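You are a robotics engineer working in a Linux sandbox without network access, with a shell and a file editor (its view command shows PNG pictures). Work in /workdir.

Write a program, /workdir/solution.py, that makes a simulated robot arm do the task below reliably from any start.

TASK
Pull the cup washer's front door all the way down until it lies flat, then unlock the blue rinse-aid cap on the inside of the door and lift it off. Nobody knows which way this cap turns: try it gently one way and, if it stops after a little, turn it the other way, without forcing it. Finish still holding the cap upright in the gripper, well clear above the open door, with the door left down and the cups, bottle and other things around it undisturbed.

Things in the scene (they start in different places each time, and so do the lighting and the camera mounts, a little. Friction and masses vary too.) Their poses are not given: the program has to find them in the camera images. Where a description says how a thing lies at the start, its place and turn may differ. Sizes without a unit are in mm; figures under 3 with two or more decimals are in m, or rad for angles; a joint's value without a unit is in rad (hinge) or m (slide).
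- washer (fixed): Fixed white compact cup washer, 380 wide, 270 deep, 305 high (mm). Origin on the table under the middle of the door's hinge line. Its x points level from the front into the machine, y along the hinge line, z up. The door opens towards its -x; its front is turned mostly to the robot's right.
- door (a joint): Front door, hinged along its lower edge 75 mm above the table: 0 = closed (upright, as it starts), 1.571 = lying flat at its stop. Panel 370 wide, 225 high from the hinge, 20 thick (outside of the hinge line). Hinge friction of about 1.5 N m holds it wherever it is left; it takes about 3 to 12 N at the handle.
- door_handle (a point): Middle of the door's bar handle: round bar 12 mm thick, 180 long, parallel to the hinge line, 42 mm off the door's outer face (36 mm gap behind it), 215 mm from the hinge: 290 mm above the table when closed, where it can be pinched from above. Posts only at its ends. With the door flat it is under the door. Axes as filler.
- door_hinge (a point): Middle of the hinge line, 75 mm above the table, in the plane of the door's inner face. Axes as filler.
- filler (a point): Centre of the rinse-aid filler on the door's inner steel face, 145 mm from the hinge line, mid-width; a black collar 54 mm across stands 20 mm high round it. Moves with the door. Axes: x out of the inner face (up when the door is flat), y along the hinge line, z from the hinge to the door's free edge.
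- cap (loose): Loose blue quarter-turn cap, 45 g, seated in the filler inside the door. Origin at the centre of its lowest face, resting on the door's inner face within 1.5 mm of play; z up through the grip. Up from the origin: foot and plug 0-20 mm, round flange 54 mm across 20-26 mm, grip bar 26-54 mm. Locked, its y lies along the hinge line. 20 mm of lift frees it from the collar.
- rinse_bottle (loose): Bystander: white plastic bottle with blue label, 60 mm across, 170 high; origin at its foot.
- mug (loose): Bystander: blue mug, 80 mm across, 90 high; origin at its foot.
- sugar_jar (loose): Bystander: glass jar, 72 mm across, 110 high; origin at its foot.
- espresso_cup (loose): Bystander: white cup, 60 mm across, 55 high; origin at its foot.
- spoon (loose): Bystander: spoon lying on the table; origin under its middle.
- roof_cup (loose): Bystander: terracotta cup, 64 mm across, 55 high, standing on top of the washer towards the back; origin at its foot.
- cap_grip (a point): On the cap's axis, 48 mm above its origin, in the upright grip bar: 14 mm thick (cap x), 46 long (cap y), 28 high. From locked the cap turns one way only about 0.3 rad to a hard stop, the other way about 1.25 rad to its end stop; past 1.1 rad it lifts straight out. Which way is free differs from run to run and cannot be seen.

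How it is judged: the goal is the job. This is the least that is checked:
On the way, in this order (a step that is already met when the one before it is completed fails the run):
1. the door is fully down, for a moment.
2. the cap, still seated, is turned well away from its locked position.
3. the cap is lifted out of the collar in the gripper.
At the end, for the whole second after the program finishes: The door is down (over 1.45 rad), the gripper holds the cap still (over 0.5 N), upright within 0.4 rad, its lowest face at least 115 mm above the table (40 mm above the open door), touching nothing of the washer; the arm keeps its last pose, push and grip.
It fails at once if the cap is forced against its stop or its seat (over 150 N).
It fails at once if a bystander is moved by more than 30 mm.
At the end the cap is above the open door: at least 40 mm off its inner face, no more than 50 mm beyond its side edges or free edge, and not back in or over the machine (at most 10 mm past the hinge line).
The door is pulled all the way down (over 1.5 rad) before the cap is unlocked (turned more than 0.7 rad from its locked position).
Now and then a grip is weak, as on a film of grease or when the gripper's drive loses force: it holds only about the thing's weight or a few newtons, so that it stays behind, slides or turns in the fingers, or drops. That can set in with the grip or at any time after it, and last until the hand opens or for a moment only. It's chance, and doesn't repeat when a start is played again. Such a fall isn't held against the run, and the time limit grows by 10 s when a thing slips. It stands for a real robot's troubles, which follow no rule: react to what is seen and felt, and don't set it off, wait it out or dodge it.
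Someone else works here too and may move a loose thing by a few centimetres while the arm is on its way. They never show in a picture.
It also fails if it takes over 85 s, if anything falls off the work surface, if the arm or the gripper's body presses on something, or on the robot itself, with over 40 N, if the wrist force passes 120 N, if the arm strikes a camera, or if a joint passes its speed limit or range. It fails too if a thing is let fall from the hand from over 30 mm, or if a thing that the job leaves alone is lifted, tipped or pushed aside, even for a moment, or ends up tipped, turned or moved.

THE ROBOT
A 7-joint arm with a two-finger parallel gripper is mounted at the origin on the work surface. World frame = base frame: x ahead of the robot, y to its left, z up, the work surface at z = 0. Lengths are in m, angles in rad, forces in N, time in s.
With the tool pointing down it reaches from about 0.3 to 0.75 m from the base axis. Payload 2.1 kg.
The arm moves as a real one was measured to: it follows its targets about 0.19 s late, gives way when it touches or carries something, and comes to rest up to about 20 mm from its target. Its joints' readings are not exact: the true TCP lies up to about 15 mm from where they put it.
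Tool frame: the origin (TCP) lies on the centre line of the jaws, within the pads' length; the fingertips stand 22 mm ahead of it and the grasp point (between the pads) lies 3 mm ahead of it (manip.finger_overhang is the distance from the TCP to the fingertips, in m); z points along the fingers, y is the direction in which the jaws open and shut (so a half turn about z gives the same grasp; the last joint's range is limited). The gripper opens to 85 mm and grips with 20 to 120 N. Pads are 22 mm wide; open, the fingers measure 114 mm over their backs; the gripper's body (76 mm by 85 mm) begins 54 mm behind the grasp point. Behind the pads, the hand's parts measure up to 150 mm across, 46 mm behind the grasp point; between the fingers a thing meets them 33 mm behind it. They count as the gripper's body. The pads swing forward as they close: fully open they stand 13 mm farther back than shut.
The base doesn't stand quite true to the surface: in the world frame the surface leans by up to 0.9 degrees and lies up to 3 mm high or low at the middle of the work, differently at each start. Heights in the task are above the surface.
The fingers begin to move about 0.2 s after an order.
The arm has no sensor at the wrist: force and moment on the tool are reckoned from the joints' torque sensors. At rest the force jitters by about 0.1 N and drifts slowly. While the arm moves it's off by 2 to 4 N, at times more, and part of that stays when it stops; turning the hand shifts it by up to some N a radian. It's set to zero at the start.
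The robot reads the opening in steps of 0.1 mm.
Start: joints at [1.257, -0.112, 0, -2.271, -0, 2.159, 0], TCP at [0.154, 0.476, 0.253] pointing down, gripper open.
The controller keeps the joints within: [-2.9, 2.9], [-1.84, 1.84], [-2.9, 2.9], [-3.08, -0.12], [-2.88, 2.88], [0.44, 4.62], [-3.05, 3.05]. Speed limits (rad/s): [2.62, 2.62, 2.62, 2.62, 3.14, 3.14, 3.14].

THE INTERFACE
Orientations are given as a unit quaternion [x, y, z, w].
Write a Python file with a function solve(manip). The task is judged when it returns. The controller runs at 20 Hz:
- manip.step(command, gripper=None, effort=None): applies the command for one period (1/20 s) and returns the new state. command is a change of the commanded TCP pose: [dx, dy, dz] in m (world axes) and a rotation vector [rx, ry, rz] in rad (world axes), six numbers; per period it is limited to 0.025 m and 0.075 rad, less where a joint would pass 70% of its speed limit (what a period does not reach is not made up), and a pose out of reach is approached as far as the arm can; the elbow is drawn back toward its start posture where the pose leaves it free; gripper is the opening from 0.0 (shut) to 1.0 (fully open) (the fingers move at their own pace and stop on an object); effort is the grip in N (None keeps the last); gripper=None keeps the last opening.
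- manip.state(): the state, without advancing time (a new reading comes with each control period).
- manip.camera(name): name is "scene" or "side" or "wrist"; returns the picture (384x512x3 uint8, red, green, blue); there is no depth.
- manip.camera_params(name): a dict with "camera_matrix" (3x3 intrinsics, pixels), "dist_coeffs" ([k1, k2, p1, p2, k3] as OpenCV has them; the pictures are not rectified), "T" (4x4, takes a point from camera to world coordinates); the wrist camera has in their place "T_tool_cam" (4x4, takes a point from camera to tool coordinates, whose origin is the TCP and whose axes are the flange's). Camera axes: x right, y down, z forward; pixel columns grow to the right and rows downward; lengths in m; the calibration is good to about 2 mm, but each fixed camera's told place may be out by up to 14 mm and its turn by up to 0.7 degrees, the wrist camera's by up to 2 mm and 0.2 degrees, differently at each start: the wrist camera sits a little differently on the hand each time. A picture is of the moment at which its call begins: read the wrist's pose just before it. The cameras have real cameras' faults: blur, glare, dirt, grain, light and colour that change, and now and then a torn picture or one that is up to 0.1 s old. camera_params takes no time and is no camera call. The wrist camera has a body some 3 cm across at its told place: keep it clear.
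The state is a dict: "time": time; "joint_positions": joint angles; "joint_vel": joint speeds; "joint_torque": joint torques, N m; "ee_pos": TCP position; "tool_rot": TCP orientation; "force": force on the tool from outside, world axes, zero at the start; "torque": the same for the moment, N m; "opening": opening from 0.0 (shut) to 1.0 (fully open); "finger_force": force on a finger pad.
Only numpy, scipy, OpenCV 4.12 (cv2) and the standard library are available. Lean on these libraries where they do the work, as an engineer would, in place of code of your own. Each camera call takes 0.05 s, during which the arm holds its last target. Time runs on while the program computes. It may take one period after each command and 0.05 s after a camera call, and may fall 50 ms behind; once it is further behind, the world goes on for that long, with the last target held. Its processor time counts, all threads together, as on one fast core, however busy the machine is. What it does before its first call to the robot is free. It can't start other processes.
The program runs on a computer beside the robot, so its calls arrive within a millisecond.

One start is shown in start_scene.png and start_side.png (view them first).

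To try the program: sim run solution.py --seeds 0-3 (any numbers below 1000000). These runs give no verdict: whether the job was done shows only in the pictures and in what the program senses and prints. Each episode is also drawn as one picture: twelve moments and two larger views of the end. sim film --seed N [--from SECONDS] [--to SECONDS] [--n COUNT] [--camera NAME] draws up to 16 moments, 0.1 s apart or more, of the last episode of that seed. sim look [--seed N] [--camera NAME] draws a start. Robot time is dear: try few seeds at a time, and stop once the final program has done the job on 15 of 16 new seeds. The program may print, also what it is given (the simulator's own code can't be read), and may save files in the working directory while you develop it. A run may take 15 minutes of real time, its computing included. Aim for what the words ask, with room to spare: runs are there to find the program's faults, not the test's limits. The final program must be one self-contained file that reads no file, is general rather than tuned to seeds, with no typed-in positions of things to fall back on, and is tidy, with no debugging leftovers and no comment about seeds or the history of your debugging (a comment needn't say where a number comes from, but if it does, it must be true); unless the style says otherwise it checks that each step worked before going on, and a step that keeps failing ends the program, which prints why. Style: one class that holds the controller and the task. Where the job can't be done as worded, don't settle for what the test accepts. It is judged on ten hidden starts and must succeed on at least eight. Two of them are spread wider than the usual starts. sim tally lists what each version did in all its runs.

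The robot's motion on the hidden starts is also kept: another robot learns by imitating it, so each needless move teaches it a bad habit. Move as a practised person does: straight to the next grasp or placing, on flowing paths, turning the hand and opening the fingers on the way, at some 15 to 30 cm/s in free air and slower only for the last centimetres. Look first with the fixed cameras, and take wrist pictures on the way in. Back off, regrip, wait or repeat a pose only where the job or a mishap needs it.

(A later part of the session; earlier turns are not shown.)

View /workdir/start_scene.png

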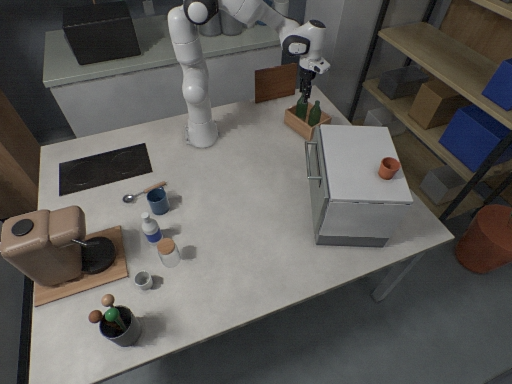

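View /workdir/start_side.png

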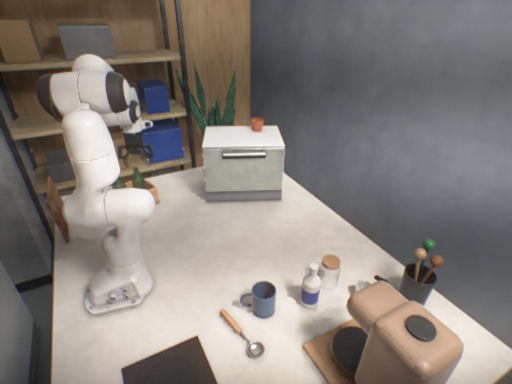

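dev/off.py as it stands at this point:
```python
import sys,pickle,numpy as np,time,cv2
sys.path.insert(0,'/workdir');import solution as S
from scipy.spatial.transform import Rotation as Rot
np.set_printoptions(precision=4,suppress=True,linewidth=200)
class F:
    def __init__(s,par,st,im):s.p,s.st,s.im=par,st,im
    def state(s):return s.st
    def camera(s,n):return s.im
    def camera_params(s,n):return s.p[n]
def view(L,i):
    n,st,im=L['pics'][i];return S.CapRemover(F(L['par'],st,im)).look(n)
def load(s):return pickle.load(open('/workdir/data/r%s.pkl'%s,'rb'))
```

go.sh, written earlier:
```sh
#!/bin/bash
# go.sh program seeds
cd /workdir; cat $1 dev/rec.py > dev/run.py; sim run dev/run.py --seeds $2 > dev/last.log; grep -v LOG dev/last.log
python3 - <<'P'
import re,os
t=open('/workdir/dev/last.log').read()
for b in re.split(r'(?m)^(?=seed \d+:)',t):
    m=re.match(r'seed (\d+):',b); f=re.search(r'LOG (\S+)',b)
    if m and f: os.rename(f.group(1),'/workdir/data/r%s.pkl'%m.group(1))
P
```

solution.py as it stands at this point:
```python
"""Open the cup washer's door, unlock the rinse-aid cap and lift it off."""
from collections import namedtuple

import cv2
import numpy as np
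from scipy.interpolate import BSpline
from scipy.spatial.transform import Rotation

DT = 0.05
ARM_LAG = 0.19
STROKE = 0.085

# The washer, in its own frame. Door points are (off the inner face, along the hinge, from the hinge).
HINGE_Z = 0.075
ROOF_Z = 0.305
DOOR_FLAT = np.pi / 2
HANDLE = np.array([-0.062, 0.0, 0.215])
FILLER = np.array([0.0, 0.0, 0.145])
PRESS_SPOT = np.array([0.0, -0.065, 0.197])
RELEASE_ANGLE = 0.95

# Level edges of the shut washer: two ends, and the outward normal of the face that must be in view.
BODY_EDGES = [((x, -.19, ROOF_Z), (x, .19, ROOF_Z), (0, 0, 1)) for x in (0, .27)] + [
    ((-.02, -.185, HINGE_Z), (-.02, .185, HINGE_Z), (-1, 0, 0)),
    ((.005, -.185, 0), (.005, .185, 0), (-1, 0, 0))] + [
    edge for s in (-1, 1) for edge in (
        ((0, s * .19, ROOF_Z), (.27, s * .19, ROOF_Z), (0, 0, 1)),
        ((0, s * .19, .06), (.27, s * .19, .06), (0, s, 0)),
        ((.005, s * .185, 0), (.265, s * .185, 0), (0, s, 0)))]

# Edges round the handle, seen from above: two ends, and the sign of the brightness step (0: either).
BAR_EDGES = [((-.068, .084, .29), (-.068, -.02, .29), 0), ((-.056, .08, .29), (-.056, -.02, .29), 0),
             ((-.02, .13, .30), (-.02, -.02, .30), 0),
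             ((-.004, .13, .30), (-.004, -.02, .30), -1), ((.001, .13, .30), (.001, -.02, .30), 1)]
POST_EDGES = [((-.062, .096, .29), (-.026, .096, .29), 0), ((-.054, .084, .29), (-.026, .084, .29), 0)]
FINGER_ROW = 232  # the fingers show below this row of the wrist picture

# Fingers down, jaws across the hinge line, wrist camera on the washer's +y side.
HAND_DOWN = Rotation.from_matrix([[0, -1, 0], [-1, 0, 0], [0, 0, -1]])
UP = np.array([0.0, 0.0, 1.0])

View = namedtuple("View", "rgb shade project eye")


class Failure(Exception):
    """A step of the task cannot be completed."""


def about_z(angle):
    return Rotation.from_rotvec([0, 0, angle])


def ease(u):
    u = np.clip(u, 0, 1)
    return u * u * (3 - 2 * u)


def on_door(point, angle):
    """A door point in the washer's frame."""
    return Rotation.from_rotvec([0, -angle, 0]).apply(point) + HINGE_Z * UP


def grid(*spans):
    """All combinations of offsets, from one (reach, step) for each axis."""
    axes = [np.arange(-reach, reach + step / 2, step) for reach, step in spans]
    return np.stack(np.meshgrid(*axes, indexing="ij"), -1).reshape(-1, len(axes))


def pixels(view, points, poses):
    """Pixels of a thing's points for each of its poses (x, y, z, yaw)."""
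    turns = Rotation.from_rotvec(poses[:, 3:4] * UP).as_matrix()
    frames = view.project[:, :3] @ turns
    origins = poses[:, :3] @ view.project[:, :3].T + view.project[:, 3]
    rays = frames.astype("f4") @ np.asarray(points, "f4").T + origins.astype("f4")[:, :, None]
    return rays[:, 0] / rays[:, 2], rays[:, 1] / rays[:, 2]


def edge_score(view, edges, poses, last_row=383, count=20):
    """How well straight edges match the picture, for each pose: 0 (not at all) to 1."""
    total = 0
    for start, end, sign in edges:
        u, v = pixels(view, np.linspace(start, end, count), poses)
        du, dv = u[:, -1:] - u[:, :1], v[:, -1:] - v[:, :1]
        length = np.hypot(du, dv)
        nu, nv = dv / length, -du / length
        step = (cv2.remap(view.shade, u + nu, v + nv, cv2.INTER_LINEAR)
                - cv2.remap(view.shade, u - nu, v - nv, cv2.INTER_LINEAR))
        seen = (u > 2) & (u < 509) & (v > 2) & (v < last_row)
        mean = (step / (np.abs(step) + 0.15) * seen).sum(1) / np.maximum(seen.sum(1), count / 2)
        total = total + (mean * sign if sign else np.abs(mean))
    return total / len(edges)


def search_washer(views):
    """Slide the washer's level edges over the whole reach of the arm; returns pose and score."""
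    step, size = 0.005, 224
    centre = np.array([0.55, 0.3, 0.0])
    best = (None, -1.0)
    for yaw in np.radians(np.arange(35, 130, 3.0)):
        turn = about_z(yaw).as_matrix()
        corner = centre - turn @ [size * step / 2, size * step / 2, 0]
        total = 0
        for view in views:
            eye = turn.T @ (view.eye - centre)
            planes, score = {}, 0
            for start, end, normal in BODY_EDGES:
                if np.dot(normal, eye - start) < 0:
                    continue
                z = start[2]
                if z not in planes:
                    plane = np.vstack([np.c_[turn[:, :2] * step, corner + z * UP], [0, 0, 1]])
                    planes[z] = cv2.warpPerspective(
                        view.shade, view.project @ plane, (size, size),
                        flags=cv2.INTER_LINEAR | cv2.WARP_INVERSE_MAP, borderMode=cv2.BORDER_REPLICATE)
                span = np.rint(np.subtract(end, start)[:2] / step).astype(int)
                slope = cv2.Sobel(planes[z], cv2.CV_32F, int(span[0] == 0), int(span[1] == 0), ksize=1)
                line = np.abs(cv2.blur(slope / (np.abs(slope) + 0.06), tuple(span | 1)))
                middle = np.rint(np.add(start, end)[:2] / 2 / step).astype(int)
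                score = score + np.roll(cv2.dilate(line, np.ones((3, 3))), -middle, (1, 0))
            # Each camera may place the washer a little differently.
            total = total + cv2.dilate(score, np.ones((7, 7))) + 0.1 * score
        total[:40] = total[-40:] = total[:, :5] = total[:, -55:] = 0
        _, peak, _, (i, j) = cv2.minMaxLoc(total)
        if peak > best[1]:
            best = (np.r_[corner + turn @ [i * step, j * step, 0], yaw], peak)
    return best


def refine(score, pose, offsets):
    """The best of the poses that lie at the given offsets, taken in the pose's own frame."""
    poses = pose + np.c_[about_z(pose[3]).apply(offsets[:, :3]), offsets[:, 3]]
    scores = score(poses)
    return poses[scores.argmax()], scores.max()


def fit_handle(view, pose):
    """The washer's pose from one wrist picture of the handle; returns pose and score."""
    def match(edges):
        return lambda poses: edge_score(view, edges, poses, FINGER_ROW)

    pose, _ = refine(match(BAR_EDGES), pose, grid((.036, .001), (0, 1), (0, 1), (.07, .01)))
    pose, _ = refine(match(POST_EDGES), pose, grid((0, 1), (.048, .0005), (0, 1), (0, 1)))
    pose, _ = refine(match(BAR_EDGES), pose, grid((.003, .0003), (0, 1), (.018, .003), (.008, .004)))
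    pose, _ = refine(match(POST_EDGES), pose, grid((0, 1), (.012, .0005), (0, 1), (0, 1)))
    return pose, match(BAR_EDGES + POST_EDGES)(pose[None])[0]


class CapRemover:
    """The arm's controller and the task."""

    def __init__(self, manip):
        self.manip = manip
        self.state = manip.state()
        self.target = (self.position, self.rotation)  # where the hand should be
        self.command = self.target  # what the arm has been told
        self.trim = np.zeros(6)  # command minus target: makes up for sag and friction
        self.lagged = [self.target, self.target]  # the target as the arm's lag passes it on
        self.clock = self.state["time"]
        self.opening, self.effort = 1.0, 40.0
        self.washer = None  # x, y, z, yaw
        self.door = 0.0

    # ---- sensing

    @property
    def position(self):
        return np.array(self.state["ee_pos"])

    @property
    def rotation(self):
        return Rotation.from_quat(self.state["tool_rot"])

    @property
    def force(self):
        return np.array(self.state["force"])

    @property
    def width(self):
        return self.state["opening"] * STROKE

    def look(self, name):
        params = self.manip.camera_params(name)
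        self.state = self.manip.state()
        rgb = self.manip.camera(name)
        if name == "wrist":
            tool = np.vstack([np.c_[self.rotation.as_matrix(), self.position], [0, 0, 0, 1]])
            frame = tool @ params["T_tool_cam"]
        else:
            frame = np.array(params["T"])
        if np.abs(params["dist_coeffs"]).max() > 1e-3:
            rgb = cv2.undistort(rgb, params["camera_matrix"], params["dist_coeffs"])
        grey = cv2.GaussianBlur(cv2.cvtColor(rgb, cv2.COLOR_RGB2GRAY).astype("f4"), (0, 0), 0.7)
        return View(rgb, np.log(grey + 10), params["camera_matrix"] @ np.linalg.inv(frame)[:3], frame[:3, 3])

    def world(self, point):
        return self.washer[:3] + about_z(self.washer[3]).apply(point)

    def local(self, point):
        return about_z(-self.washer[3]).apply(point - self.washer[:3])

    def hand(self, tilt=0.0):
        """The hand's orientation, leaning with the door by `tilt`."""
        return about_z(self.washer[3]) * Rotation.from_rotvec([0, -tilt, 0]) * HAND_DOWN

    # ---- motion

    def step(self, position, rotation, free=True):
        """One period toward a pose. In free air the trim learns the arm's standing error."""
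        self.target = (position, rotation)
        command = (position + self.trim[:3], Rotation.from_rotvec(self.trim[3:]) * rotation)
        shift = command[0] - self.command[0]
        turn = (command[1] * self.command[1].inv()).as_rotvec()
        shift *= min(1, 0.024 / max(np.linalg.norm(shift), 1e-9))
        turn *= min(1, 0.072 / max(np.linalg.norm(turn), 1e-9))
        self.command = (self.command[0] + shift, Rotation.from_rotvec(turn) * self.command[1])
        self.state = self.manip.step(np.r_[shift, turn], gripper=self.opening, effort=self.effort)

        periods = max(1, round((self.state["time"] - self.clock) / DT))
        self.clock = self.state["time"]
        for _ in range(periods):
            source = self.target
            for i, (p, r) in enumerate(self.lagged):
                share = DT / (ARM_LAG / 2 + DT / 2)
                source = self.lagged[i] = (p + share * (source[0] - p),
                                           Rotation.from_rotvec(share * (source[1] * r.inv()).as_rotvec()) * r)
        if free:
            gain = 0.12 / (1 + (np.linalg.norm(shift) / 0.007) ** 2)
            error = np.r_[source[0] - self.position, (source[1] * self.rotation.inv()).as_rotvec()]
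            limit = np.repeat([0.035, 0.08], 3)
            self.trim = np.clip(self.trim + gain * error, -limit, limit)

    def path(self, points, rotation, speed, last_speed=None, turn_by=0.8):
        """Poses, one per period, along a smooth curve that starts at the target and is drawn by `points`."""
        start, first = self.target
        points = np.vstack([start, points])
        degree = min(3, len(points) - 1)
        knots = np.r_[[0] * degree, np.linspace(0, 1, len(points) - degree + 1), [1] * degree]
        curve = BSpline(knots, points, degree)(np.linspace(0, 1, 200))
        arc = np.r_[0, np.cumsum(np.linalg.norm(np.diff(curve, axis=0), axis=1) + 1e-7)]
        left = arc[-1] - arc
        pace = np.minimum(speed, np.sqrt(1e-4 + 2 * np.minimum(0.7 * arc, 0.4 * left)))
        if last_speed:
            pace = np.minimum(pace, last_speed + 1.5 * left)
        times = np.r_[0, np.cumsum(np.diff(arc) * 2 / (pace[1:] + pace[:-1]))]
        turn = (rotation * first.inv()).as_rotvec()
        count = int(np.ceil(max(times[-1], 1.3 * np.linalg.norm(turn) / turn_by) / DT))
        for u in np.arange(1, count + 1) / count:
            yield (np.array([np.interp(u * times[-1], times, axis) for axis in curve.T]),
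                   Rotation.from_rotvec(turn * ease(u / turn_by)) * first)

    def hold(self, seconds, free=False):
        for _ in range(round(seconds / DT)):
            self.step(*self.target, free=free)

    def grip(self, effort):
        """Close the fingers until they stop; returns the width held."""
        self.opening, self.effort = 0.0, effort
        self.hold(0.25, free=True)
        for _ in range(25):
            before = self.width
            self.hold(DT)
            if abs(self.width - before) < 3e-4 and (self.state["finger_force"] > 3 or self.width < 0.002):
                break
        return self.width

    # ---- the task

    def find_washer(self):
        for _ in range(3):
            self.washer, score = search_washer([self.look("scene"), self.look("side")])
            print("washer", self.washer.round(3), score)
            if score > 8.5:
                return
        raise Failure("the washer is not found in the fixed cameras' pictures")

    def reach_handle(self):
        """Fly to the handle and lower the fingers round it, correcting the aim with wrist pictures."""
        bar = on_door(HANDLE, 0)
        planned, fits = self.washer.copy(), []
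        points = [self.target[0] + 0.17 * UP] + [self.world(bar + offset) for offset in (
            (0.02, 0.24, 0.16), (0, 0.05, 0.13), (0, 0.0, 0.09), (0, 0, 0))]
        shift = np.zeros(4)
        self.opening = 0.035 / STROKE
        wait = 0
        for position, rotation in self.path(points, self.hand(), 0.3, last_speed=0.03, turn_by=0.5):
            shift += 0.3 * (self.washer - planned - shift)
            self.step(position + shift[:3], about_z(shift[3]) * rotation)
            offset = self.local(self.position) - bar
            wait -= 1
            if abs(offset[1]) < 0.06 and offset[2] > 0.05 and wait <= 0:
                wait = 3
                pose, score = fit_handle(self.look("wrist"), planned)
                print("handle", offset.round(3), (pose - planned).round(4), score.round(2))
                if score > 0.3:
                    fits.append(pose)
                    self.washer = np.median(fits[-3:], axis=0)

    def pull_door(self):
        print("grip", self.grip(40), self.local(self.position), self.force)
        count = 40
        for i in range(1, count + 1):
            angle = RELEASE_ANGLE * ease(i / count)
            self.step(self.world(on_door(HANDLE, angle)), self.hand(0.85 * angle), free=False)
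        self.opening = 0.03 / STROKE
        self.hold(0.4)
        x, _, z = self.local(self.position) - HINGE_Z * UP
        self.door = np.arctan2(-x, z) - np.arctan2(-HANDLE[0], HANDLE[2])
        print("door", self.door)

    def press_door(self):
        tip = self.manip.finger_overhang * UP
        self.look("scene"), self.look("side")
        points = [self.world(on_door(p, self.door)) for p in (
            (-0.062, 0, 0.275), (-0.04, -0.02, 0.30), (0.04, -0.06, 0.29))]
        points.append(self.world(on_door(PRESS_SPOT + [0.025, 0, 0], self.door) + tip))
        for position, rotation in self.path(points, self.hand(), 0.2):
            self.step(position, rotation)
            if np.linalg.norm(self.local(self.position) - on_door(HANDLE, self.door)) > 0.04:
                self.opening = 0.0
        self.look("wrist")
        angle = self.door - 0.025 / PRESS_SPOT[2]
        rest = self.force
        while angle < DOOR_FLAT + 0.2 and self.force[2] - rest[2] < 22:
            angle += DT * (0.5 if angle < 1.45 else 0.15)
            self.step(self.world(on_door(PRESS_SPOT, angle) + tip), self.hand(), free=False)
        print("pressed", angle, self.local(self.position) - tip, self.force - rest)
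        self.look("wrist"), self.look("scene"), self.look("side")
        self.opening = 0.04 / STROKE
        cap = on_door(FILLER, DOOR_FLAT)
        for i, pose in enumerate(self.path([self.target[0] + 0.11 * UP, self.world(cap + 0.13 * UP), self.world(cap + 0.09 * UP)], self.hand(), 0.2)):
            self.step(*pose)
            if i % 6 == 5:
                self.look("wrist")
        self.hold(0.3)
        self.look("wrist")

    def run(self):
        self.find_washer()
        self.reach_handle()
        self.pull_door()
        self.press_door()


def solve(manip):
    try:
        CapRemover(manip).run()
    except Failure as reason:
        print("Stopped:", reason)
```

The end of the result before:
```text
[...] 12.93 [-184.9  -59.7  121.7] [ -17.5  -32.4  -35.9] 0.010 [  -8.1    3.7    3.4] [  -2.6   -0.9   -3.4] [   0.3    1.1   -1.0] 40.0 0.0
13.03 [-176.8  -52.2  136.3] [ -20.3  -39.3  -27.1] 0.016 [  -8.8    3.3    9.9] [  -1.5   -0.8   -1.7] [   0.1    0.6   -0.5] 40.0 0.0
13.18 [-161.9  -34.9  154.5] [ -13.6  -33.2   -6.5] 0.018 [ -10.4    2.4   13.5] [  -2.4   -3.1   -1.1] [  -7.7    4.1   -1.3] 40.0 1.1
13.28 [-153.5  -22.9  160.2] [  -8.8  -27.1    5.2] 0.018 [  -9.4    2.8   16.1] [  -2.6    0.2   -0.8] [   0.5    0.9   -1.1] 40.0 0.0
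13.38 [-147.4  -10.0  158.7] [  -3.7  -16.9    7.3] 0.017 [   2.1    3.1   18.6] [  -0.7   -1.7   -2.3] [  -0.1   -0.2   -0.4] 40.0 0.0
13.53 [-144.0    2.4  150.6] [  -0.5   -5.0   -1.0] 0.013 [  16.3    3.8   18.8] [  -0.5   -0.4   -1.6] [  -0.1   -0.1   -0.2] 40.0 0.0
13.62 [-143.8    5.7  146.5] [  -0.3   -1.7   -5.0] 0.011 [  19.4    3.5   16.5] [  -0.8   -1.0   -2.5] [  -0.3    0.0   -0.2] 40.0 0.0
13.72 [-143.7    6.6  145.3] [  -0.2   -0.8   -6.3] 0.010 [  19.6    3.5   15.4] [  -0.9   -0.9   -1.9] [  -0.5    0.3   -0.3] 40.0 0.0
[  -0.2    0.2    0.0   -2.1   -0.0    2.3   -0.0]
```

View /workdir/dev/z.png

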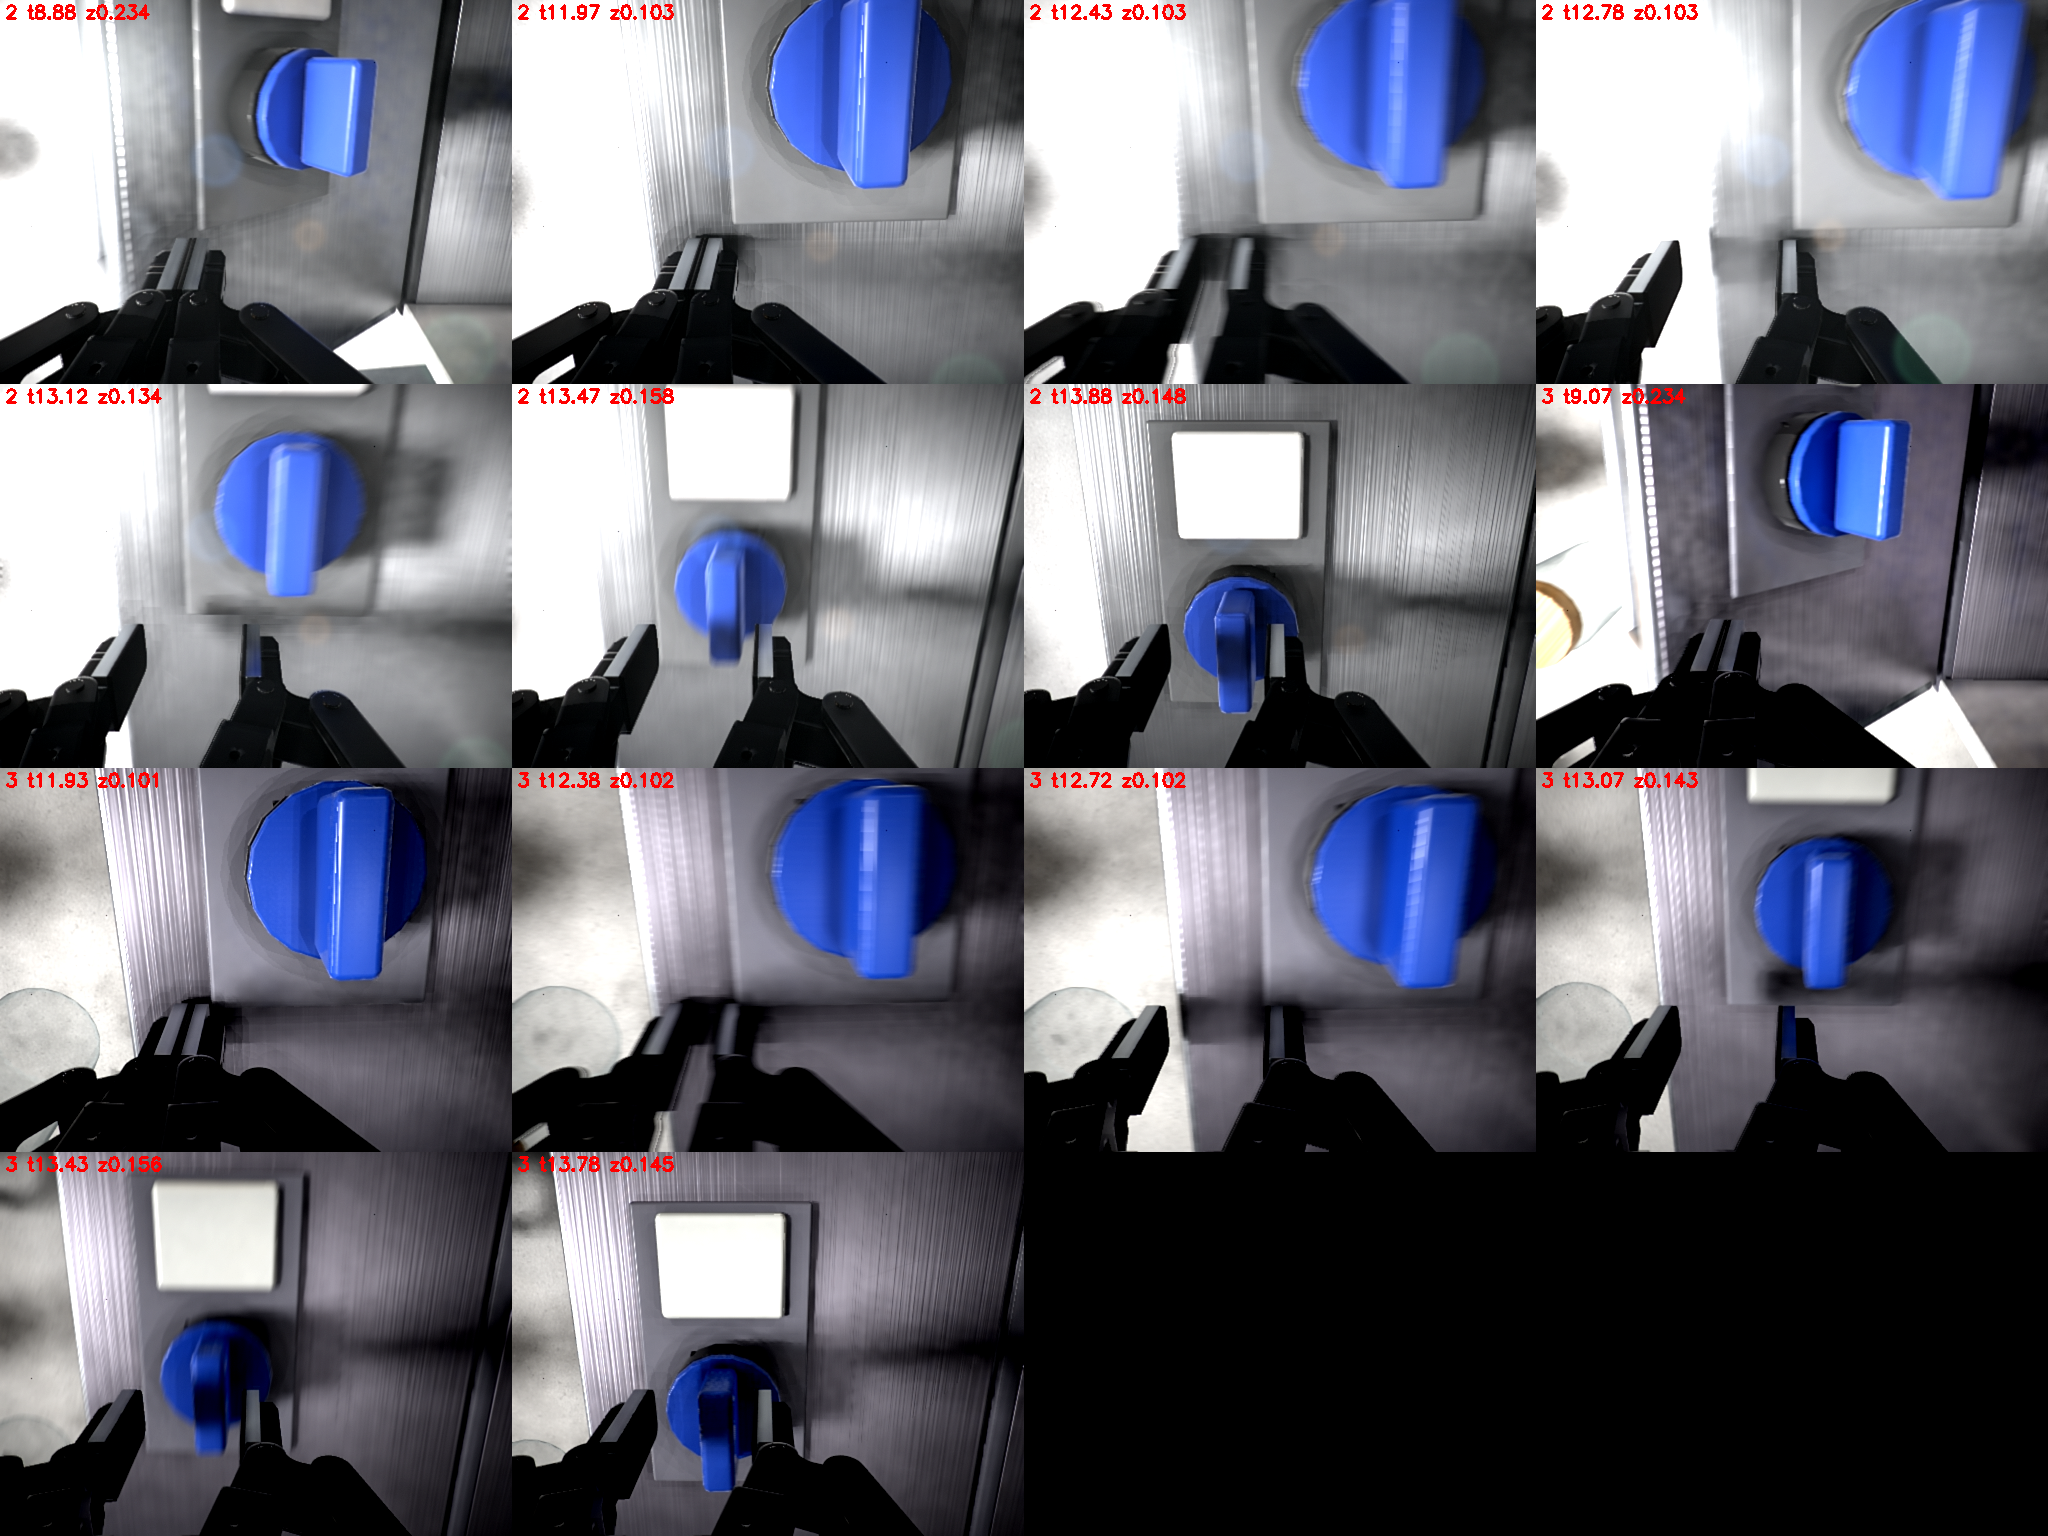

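```bash
cd /workdir; cat > dev/capfit.py <<'E'
import sys;sys.path.insert(0,'/workdir/dev');from off import *
from scipy.optimize import least_squares
def blue(rgb):
    r,g,b=np.moveaxis(cv2.blur(rgb,(3,3)).astype('f4'),2,0)
    return (b-r)/(b+12)
if __name__=='__main__':
    ims=[]
    for s in (2,3):
        L=load(s)
        for i in [i for i,p in enumerate(L['pics']) if p[0]=='wrist'][5::2]:
            im=L['pics'][i][2];b=blue(im);o=im.copy()
            for th,c in((.25,(255,0,0)),(.4,(0,255,0))):
                cs,_=cv2.findContours((b>th).astype('u1'),cv2.RETR_LIST,cv2.CHAIN_APPROX_NONE);cv2.drawContours(o,cs,-1,c,1)
            ims.append(o)
    while len(ims)%4: ims.append(ims[0]*0)
    cv2.imwrite('dev/z.png',np.vstack([np.hstack(ims[i:i+4]) for i in range(0,len(ims),4)])[...,::-1])
E
python3 dev/capfit.py
```

View /workdir/dev/z.png

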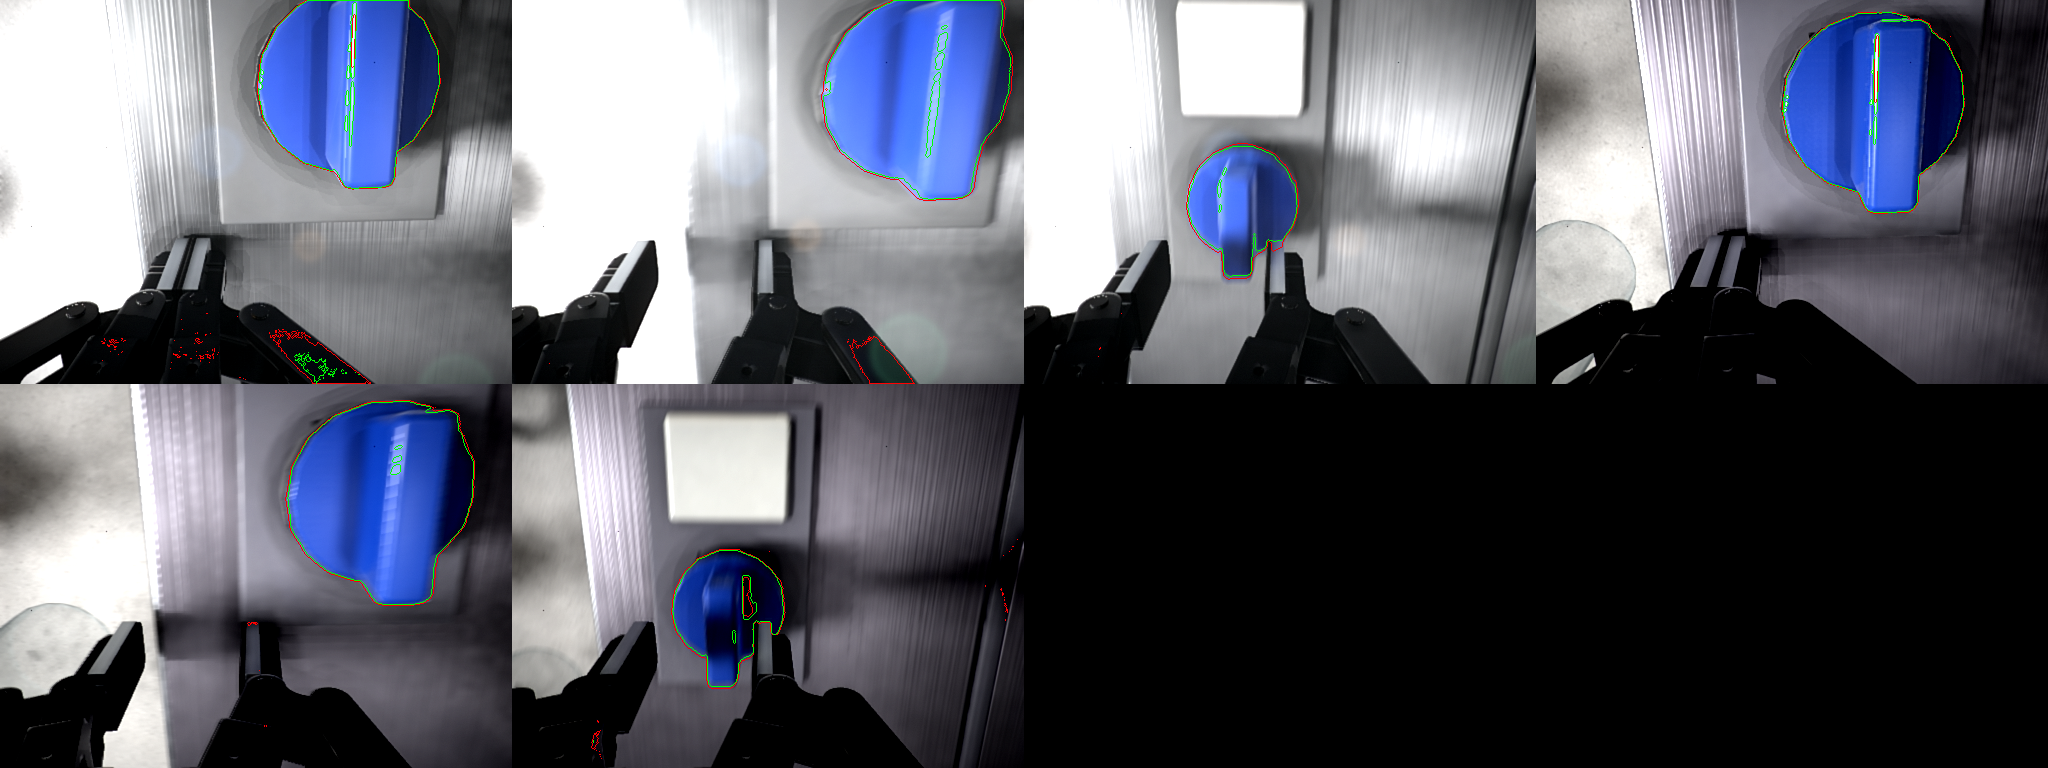

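```bash
cd /workdir; python3 - <<'E'
s=open('solution.py').read()
s=s.replace("from scipy.spatial","from scipy.optimize import least_squares\nfrom scipy.spatial")
s=s.replace('''class CapRemover:''','''def cap_outline(view, near):
    """Outline of the cap-sized blue patch that lies nearest the point `near`, or None."""
    red, _, blue = np.moveaxis(cv2.blur(view.rgb, (3, 3)).astype("f4"), 2, 0)
    blueness = (blue - red) / (blue + 20)
    threshold = np.clip(0.5 * np.percentile(blueness[::4, ::4], 98), 0.15, 0.35)
    mask = cv2.morphologyEx((blueness > threshold).astype("u1"), cv2.MORPH_OPEN, np.ones((5, 5)))
    patches = [c[:, 0] for c in cv2.findContours(mask, cv2.RETR_EXTERNAL, cv2.CHAIN_APPROX_NONE)[0]
               if cv2.contourArea(c) > 1500]
    u, v, w = view.project @ np.r_[near, 1]
    return min(patches, key=lambda c: np.linalg.norm(c.mean(0) - (u / w, v / w)), default=None)


def cap_distance(points):
    """Signed distance from points in the cap's frame to its flange and grip bar."""
    def rounded(excess, radius):
        excess = np.stack(excess) + radius
        return np.linalg.norm(np.maximum(excess, 0), axis=0) + np.minimum(excess.max(0), 0) - radius

    x, y, z = np.abs(points[..., 0]), np.abs(points[..., 1]), points[..., 2]
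    flange = rounded([np.hypot(x, y) - 0.027, np.abs(z - 0.023) - 0.003], 0.001)
    bar = rounded([x - 0.007, y - 0.023, np.abs(z - 0.039) - 0.015], 0.002)
    return np.minimum(flange, bar)


def fit_cap(view, outline, pose):
    """The upright cap's pose (x, y, z, yaw) from its outline; returns pose and misfit in m."""
    u, v = outline.T
    outline = outline[(u > 1) & (u < 510) & (v > 1) & (v < FINGER_ROW)]
    outline = outline[np.linspace(0, len(outline) - 1, 70).astype(int)]
    rays = np.c_[outline, np.ones(len(outline))] @ np.linalg.inv(view.project[:, :3]).T
    rays /= np.linalg.norm(rays, axis=1, keepdims=True)
    heights = np.r_[np.arange(0.019, 0.028, 0.001), np.arange(0.03, 0.05, 0.005), np.arange(0.05, 0.055, 0.001)]

    def gaps(p):
        eye = (view.eye - p[:3]) @ about_z(p[3]).as_matrix()
        along = rays @ about_z(p[3]).as_matrix()
        points = eye + along[:, None] * ((heights - eye[2]) / along[:, 2:])[..., None]
        return cap_distance(points).min(1)

    fit = least_squares(gaps, pose, loss="soft_l1", f_scale=5e-4, x_scale=[1, 1, 1, 40], max_nfev=15, gtol=1e-12)
    return fit.x, np.percentile(np.abs(fit.fun), 85)


class CapRemover:''')
open('solution.py','w').write(s)
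E
python3 - <<'E'
import sys;sys.path.insert(0,'dev');from off import *
for s in (2,3):
    L=load(s);w,_=S.search_washer([view(L,0),view(L,1)]);ii=[i for i,p in enumerate(L['pics']) if p[0]=='wrist']
    w=np.median([S.fit_handle(view(L,i),w)[0] for i in ii[1:4]],0);print(w)
    p=np.r_[w[:3]+S.about_z(w[3]).apply(S.on_door(S.FILLER,np.pi/2)),w[3]]
    for i in ii[5:]:
        v=view(L,i);t=time.process_time();q,e=S.fit_cap(v,S.cap_outline(v,p[:3]),p)
        print(S.about_z(-w[3]).apply((q-p)[:3])*1e3,q[2],q[3]-p[3],e*1e3,time.process_time()-t,L['pics'][i][1]['ee_pos'][2]-.022)
E
```

```text
[ 0.6451  0.1599 -0.006   1.4526]
[5.3525 1.0115 5.8049] 0.07480492909710748 0.020439684135754366 0.3863719559601513 0.017957900999999943 0.08093253303965744
[5.0059 1.4875 7.2371] 0.07623712250033039 0.033276961791339765 0.48938550051741947 0.01523819999999998 0.08125601329198251
[6.1389 0.9119 7.214 ] 0.07621404218613959 -0.007276698189731645 0.5141567958596771 0.015525506000000133 0.08065440450668876
[ 9.6171  4.1175 15.0359] 0.08403587668728324 -0.036772110213807885 0.6129150687177753 0.017504141999999945 0.11196047875640855
[ 5.2081 -0.0439  7.5094] 0.07650939921680908 -0.7297840983534306 0.7630896448711915 0.01632875900000008 0.1363570759952817
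[ 5.2077 -2.6177  4.9079] 0.0739078731111082 -0.6453834547336456 0.3177691576514317 0.017237952000000112 0.12559047355139807
[ 0.5813  0.0458 -0.009   1.4486]
[ 3.8545 -2.041   8.7442] 0.07474418144199671 0.023914542637441638 0.5488318127170325 0.011129194000000009 0.079432202723411
[ 3.4524 -1.6461 10.1822] 0.07618222569504167 0.041619763301609325 0.7457684632053477 0.011826794000000085 0.07978097178516774
[ 4.054  -1.8408 11.1325] 0.07713253757043487 0.0005337652020815931 0.579550108596704 0.009538341000000061 0.08004186731126878
[ 7.7497  3.0137 19.5612] 0.08556122981575136 -0.05870350633564292 0.8043821709943493 0.011054227000000028 0.12135551066952793
[ 3.2605 -2.3207  8.0655] 0.07406546566158961 0.5623298623128856 2.9999999999999933 0.010630995999999948 0.1342427856694346
[ 3.7731 -4.0028  7.9687] 0.0739687373341432 0.536259001459674 2.9999999999999933 0.011685471000000058 0.123223826238327
```

```bash
cd /workdir; python3 - <<'E'
import sys;sys.path.insert(0,'dev');from off import *
# picture latency: post position against assumed age of the pose
for s in (0,1,2,3):
    L=load(s);w,_=S.search_washer([view(L,0),view(L,1)]);ii=[i for i,p in enumerate(L['pics']) if p[0]=='wrist']
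    T=np.array([x[3]['time'] for x in L['steps']]);P=np.array([x[3]['ee_pos'] for x in L['steps']])
    for lag in (0,.025,.05):
        o=[]
        for i in (ii[1:7] if s<2 else ii[:4]):
            n,st,im=L['pics'][i];st=dict(st);st['ee_pos']=np.array([np.interp(st['time']-lag,T,P[:,k]) for k in range(3)]) if lag else st['ee_pos']
            q=S.fit_handle(S.CapRemover(F(L['par'],st,im)).look(n),w)[0];o.append(S.about_z(-w[3]).apply((q-w)[:3])*1e3)
        print(s,lag,*np.array(o).T.round(1))
E
```

```text
0 0 [3.2 0.6 1.5 0.8 0.8 0.8] [-36.4 -29.5 -27.  -26.5 -26.  -26. ] [-15.  -3.  -0.  -0.  -0.  -0.]
0 0.025 [ 3.4 -0.1  0.8  0.8  0.8  0.8] [-33.4 -27.  -25.5 -25.  -26.  -26. ] [-15.  -0.   3.   3.  -0.  -0.]
0 0.05 [3.7 0.2 1.4 0.8 0.8 0.8] [-30.4 -25.  -24.5 -24.5 -25.  -26. ] [-15.  -0.   3.   3.   3.  -0.]
1 0 [6.3 7.  6.7 6.4 6.9 6.9] [-20.5 -10.   -9.5 -10.5  -8.   -8.5] [-9. -3. -3. -6. -3. -3.]
1 0.025 [6.  6.6 6.6 6.6 6.9 6.9] [-17.5  -9.   -8.5  -9.5  -8.5  -8.5] [-9. -3. -3. -3. -3. -3.]
1 0.05 [6.9 6.8 6.5 6.6 8.  6.9] [-11.   -6.   -7.   -9.   -5.5  -8.5] [-0. -0. -0. -3.  6. -3.]
2 0 [-23.2 -23.2 -21.9 -22.4] [-6.5 -3.5 -1.  -1.5] [-6. -6. -3. -6.]
2 0.025 [-23.6 -23.  -20.3 -22. ] [ 4. -0.  1. -0.] [-3. -3. -0. -6.]
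2 0.05 [-23.5 -22.7 -19.  -21.4] [10.   3.5  2.5  1. ] [-0. -0.  3. -3.]
3 0 [0.2 1.3 1.7 1.4] [-3.5 -4.5 -2.  -1. ] [ -9. -12.  -9.  -6.]
3 0.025 [-0.4  0.9  1.9  0.7] [ 1.5 -2.  -0.5 -0.5] [-9. -6. -6. -3.]
3 0.05 [-0.1  0.7  1.9  1. ] [8. 1. 1. 1.] [-3. -3. -3. -3.]
```

```bash
cd /workdir; python3 - <<'E'
s=open('solution.py').read()
s=s.replace("ARM_LAG = 0.19\n","ARM_LAG = 0.19\nPICTURE_AGE = 0.03\n")
s=s.replace("PRESS_SPOT = np.array([0.0, -0.065, 0.197])\nRELEASE_ANGLE = 0.95\n","""PRESS_SPOT = np.array([0.0, -0.062, 0.197])
RELEASE_ANGLE = 0.95  # beyond this the handle swings under the door, and the door is pressed instead
HAND_LEAN = 0.85  # share of the door's angle by which the hand leans while it pulls

CAP_HOLD_Z = 0.055  # TCP above the cap's origin when it is gripped
CAP_LIFT = 0.075
""")
s=s[:s.index("class CapRemover:")]+'''class CapRemover:
    """The arm's controller and the task."""

    def __init__(self, manip):
        self.manip = manip
        self.state = self.previous = manip.state()
        self.target = (self.position, self.rotation)  # where the hand should be
        self.command = self.target  # what the arm has been told
        self.lagged = [self.target, self.target]  # the target as the arm's lag passes it on
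        self.trim = np.zeros(6)  # command minus target: makes up for sag and friction
        self.error = np.zeros(6)
        self.opening, self.effort = STROKE, 40.0
        self.washer = None  # x, y, z, yaw
        self.door = 0.0
        self.free_way = 1  # the way to try the cap

    # ---- sensing

    @property
    def position(self):
        return np.array(self.state["ee_pos"])

    @property
    def rotation(self):
        return Rotation.from_quat(self.state["tool_rot"])

    @property
    def force(self):
        return np.array(self.state["force"])

    @property
    def width(self):
        return self.state["opening"] * STROKE

    def look(self, name):
        params = self.manip.camera_params(name)
        now = self.manip.state()
        rgb = self.manip.camera(name)
        if name == "wrist":
            share = PICTURE_AGE / max(now["time"] - self.previous["time"], DT)
            position = now["ee_pos"] + share * (self.previous["ee_pos"] - now["ee_pos"])
            tool = np.c_[Rotation.from_quat(now["tool_rot"]).as_matrix(), position]
            frame = np.vstack([tool, [0, 0, 0, 1]]) @ params["T_tool_cam"]
        else:
            frame = np.array(params["T"])
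        if np.abs(params["dist_coeffs"]).max() > 1e-3:
            rgb = cv2.undistort(rgb, params["camera_matrix"], params["dist_coeffs"])
        grey = cv2.GaussianBlur(cv2.cvtColor(rgb, cv2.COLOR_RGB2GRAY).astype("f4"), (0, 0), 0.7)
        return View(rgb, np.log(grey + 10), params["camera_matrix"] @ np.linalg.inv(frame)[:3], frame[:3, 3])

    def world(self, point):
        return self.washer[:3] + about_z(self.washer[3]).apply(point)

    def local(self, point):
        return about_z(-self.washer[3]).apply(point - self.washer[:3])

    def hand(self, lean=0.0, twist=0.0):
        """The hand's orientation, leaning with the door or twisted about the vertical."""
        return about_z(self.washer[3] + twist) * Rotation.from_rotvec([0, -lean, 0]) * HAND_DOWN

    def twist(self, rotation):
        return (rotation * self.hand().inv()).as_rotvec()[2]

    # ---- motion

    def step(self, position, rotation, free=True):
        """One period toward a pose. In free air the trim works off the arm's standing error."""
        self.target = (position, rotation)
        shift = position + self.trim[:3] - self.command[0]
        turn = (Rotation.from_rotvec(self.trim[3:]) * rotation * self.command[1].inv()).as_rotvec()
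        shift *= min(1, 0.024 / max(np.linalg.norm(shift), 1e-9))
        turn *= min(1, 0.072 / max(np.linalg.norm(turn), 1e-9))
        self.command = (self.command[0] + shift, Rotation.from_rotvec(turn) * self.command[1])
        self.previous = self.state
        self.state = self.manip.step(np.r_[shift, turn], gripper=self.opening / STROKE, effort=self.effort)

        share = 2 * DT / (ARM_LAG + DT)
        for _ in range(max(1, round((self.state["time"] - self.previous["time"]) / DT))):
            due = self.target
            for i, (p, r) in enumerate(self.lagged):
                due = self.lagged[i] = (p + share * (due[0] - p),
                                        Rotation.from_rotvec(share * (due[1] * r.inv()).as_rotvec()) * r)
        error = np.r_[due[0] - self.position, (due[1] * self.rotation.inv()).as_rotvec()]
        if free:
            gain = 0.17 / (1 + (np.linalg.norm(shift) / 0.007) ** 2)
            limit = np.repeat([0.03, 0.08], 3)
            self.trim = np.clip(self.trim + gain * error + 0.5 * (error - self.error), -limit, limit)
        self.error = error

    def relax(self):
        """Take the pose the hand has as its target, so that it stops pushing."""
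        self.target = (self.position, self.rotation)
        self.lagged = [self.target, self.target]
        self.error = np.zeros(6)

    def path(self, points, rotation, speed, last_speed=None, turn=(0.0, 0.8)):
        """Poses, one per period, on a smooth curve from the target that is drawn toward `points`.

        The hand turns to `rotation` during the part `turn` of the time.
        """
        start, first = self.target
        points = np.vstack([start, points])
        degree = min(3, len(points) - 1)
        knots = np.r_[[0] * degree, np.linspace(0, 1, len(points) - degree + 1), [1] * degree]
        curve = BSpline(knots, points, degree)(np.linspace(0, 1, 200))
        arc = np.r_[0, np.cumsum(np.linalg.norm(np.diff(curve, axis=0), axis=1) + 1e-7)]
        left = arc[-1] - arc
        pace = np.minimum(speed, np.sqrt(4e-4 + 2 * np.minimum(0.7 * arc, 0.4 * left)))
        if last_speed:
            pace = np.minimum(pace, last_speed + 1.5 * left)
        times = np.r_[0, np.cumsum(np.diff(arc) * 2 / (pace[1:] + pace[:-1]))]
        swing, part = (rotation * first.inv()).as_rotvec(), turn[1] - turn[0]
        count = int(np.ceil(max(times[-1], 1.2 * np.linalg.norm(swing) / part) / DT))
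        for u in np.arange(1, count + 1) / count:
            yield (np.array([np.interp(u * times[-1], times, axis) for axis in curve.T]),
                   Rotation.from_rotvec(swing * ease((u - turn[0]) / part)) * first)

    def hold(self, seconds, free=False):
        for _ in range(round(seconds / DT)):
            self.step(*self.target, free=free)

    def grip(self, effort):
        """Close the fingers until they stop."""
        self.opening, self.effort = 0.0, effort
        self.hold(0.25, free=True)
        for _ in range(25):
            before = self.width
            self.hold(DT)
            if abs(self.width - before) < 3e-4 and (self.state["finger_force"] > 3 or self.width < 0.002):
                break

    # ---- the door

    def find_washer(self):
        for _ in range(3):
            self.washer, score = search_washer([self.look("scene"), self.look("side")])
            print("washer", self.washer.round(3), score)
            if score > 8.5:
                return
        raise Failure("the washer is not found in the fixed cameras' pictures")

    def reach_handle(self):
        """Fly to the handle and lower the fingers round it, correcting the aim with wrist pictures."""
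        bar = on_door(HANDLE, 0)
        planned, fits = self.washer.copy(), []
        points = [self.target[0] + 0.17 * UP] + [self.world(bar + offset) for offset in (
            (0.02, 0.24, 0.15), (0, 0.04, 0.13), (0, 0.0, 0.09), (0, 0, 0))]
        shift = np.zeros(4)
        self.opening = 0.035
        wait = 0
        for position, rotation in self.path(points, self.hand(), 0.3, last_speed=0.03, turn=(0, 0.5)):
            shift += 0.3 * (self.washer - planned - shift)
            self.step(position + shift[:3], about_z(shift[3]) * rotation)
            offset = self.local(self.position) - bar
            wait -= 1
            if abs(offset[1]) < 0.06 and offset[2] > 0.05 and wait <= 0:
                wait = 3
                pose, score = fit_handle(self.look("wrist"), planned)
                print("handle", offset.round(3), (pose - planned).round(4), score.round(2))
                if score > 0.3:
                    fits.append(pose)
                    self.washer = np.median(fits[-3:], axis=0)

    def pull_door(self):
        self.grip(40)
        print("grip", self.width, self.local(self.position), self.force)
        count = 36
        for i in range(1, count + 1):
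            angle = RELEASE_ANGLE * ease(0.1 + 0.9 * i / count)
            self.step(self.world(on_door(HANDLE, angle)), self.hand(HAND_LEAN * angle), free=False)
        self.opening = 0.034
        self.hold(0.15)
        print("pulled", self.width)
        self.relax()
        x, _, z = self.local(self.position) - HINGE_Z * UP
        self.door = np.arctan2(-x, z) - np.arctan2(-HANDLE[0], HANDLE[2])
        self.hold(0.15)
        print("door", self.door)

    def press_door(self):
        tip = self.manip.finger_overhang * UP
        start, back = self.target[0], -self.target[1].apply(UP)
        points = [start + 0.06 * back] + [self.world(on_door(p, self.door)) for p in (
            (-0.045, -0.01, 0.30), (0.045, -0.06, 0.29))]
        points.append(self.world(on_door(PRESS_SPOT + [0.025, 0, 0], self.door) + tip))
        for position, rotation in self.path(points, self.hand(), 0.2, turn=(0.2, 0.95)):
            self.step(position, rotation)
            if np.linalg.norm(self.position - start) > 0.025:
                self.opening = 0.0
        angle = self.door - 0.025 / PRESS_SPOT[2]
        heights, pushes = [], []
        while True:
            angle += DT * np.interp(angle, [1.4, 1.6], [0.7, 0.2])
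            self.step(self.world(on_door(PRESS_SPOT, angle) + tip), self.hand(), free=False)
            heights.append(self.local(self.position - tip)[2] - HINGE_Z)
            pushes.append(self.force[2])
            if len(heights) > 5 and heights[-5] - heights[-1] < 0.001 and pushes[-1] > np.median(pushes) + 7:
                break
            if angle > DOOR_FLAT + 0.3:
                raise Failure("no door is felt under the fingers")
        print("pressed", angle, self.local(self.position) - tip, self.force, np.median(pushes))
        self.relax()

    # ---- the cap

    def find_cap(self):
        seat = np.r_[self.world(on_door(FILLER, DOOR_FLAT)), self.washer[3]]
        view = self.look("wrist")
        cap, misfit = fit_cap(view, cap_outline(view, seat[:3]), seat)
        print("cap", cap - seat, cap[2], misfit)
        return cap

    def reach_cap(self, cap):
        hold = cap[:3] + CAP_HOLD_Z * UP
        start = self.target[0]
        points = [start + 0.075 * UP, (start + hold) / 2 * [1, 1, 0] + (hold[2] + 0.05) * UP, hold + 0.05 * UP, hold]
        for pose in self.path(points, self.hand(), 0.2, last_speed=0.03):
            self.step(*pose)
            if self.position[2] > start[2] + 0.003:
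                self.opening = 0.045
        self.grip(40)
        print("cap grip", self.width, self.position - hold, self.force)

    def turn_cap(self, way):
        """Turn the cap until it meets a stop; returns how far it then is from its locked position."""
        position, angle = self.target[0], self.twist(self.target[1])
        rest = self.state["torque"][2]
        while way * angle < 1.45:
            angle += way * DT * np.interp(way * angle, [0.15, 0.3, 0.42, 0.55, 1.1, 1.25], [0.7, 0.3, 0.3, 0.9, 0.9, 0.3])
            self.step(position, self.hand(twist=angle), free=False)
            if way * (rest - self.state["torque"][2]) > 0.6:
                break
        reached = self.twist(self.rotation)
        print("turned", way, reached, angle, self.state["torque"][2], rest)
        self.target = (position, self.hand(twist=reached))
        return way * reached

    def lift_cap(self):
        for pose in self.path([self.target[0] + CAP_LIFT * UP], self.target[1], 0.15):
            self.step(*pose, free=False)
        self.hold(0.3)
        self.look("wrist")
        print("lifted", self.width, self.force, self.local(self.position))

    def run(self):
        self.find_washer()
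        self.reach_handle()
        self.pull_door()
        self.press_door()
        self.reach_cap(self.find_cap())
        if self.turn_cap(1) < 0.7:
            self.turn_cap(-1)
        self.lift_cap()


def solve(manip):
    try:
        CapRemover(manip).run()
    except Failure as reason:
        print("Stopped:", reason)
'''
open('solution.py','w').write(s)
E
dev/go.sh solution.py 0-1
```

```text
seed 0: ran (17.71 s, 0.11 s of it while the program computed)
  peaks (forces smoothed over 0.04 s; joint_speed as a share of its limit): {'wrist_N': 17.71, 'joint_speed': 0.48}
  printed:
    washer [0.578 0.087 0.    1.082] 11.246184349060059
    handle [-0.006  0.053  0.119] [ 0.0245 -0.0124 -0.      0.02  ] 0.42
    handle [-0.003  0.05   0.1  ] [ 0.0297 -0.0143 -0.003   0.034 ] 0.53
    handle [-0.003  0.025  0.082] [ 0.0188 -0.0093  0.003   0.034 ] 0.45
    handle [-0.004  0.005  0.061] [ 0.0206 -0.0102  0.003   0.03  ] 0.58
    grip 0.010987295081967214 [-0.06065582  0.00189886  0.28879222] [ 2.24946288 -5.28326739 -1.10266799]
    pulled 0.010854918032786886
    door 0.8987357568460655
    pressed 1.6568208466777918 [-0.18979042 -0.06988567  0.07962458] [-0.03394775 -0.9097282  12.74277827] 2.065070098862878
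    cap [0.00073751 0.00471517 0.00044709 0.00170045] 0.07844708795477559 0.0005417667530422358
    cap grip 0.013237704918032788 [ 0.00074989  0.00081681 -0.00129433] [ 2.11669057 -4.65915233 -1.09915803]
    turned 1 1.3461546849264483 1.4502232430110717 -0.827738123230061 -0.22854630668712103
    lifted 0.013237704918032788 [ 0.25133259 -0.16638884 -0.41561763] [-0.13987464 -0.00518552  0.20372057]
seed 1: ran (15.96 s, 0.16 s of it while the program computed)
  peaks (forces smoothed over 0.04 s; joint_speed as a share of its limit): {'wrist_N': 28.42, 'joint_speed': 0.37}
  printed:
    washer [0.56  0.13  0.    1.658] 12.82727336883545
    handle [-0.001  0.059  0.119] [ 0.007   0.0065 -0.003   0.012 ] 0.61
    handle [-0.006  0.028  0.097] [ 0.005   0.0065 -0.      0.01  ] 0.59
    handle [-0.006  0.01   0.072] [ 0.0069  0.007  -0.003   0.01  ] 0.63
    handle [-0.004  0.003  0.061] [ 0.0074  0.0079 -0.006   0.014 ] 0.64
    grip 0.010987295081967214 [-0.05772858  0.00098065  0.28931681] [-5.85616062  1.88941572  3.11472286]
    pulled 0.010987295081967214
    door 0.9154420424362725
    pressed 1.6513895570114208 [-0.19667553 -0.05701898  0.08412404] [-6.6611441   4.14338025 11.90431561] 2.337327171064406
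    cap [-0.00303279  0.00288145  0.00574673  0.05105638] 0.07774672864181933 0.00034646098067360107
    cap grip 0.013237704918032788 [-0.00026703  0.00058931 -0.00151086] [-2.50182321  0.06148573 -0.07708484]
    turned 1 0.3382934493716108 0.44959534147937125 -0.6833385355480465 -0.06553442514712123
    turned -1 0.29441603048678994 0.1632934493716107 0.036836981894431124 -0.6833385355480465
    lifted 0.013237704918032788 [  0.05440768   1.67556501 -29.04169474] [-0.13798595  0.00112136  0.15581587]
seed 0 drawn, picture: /workdir/pics/film_30_0.png
seed 1 drawn, picture: /workdir/pics/film_30_1.png
2 run
```

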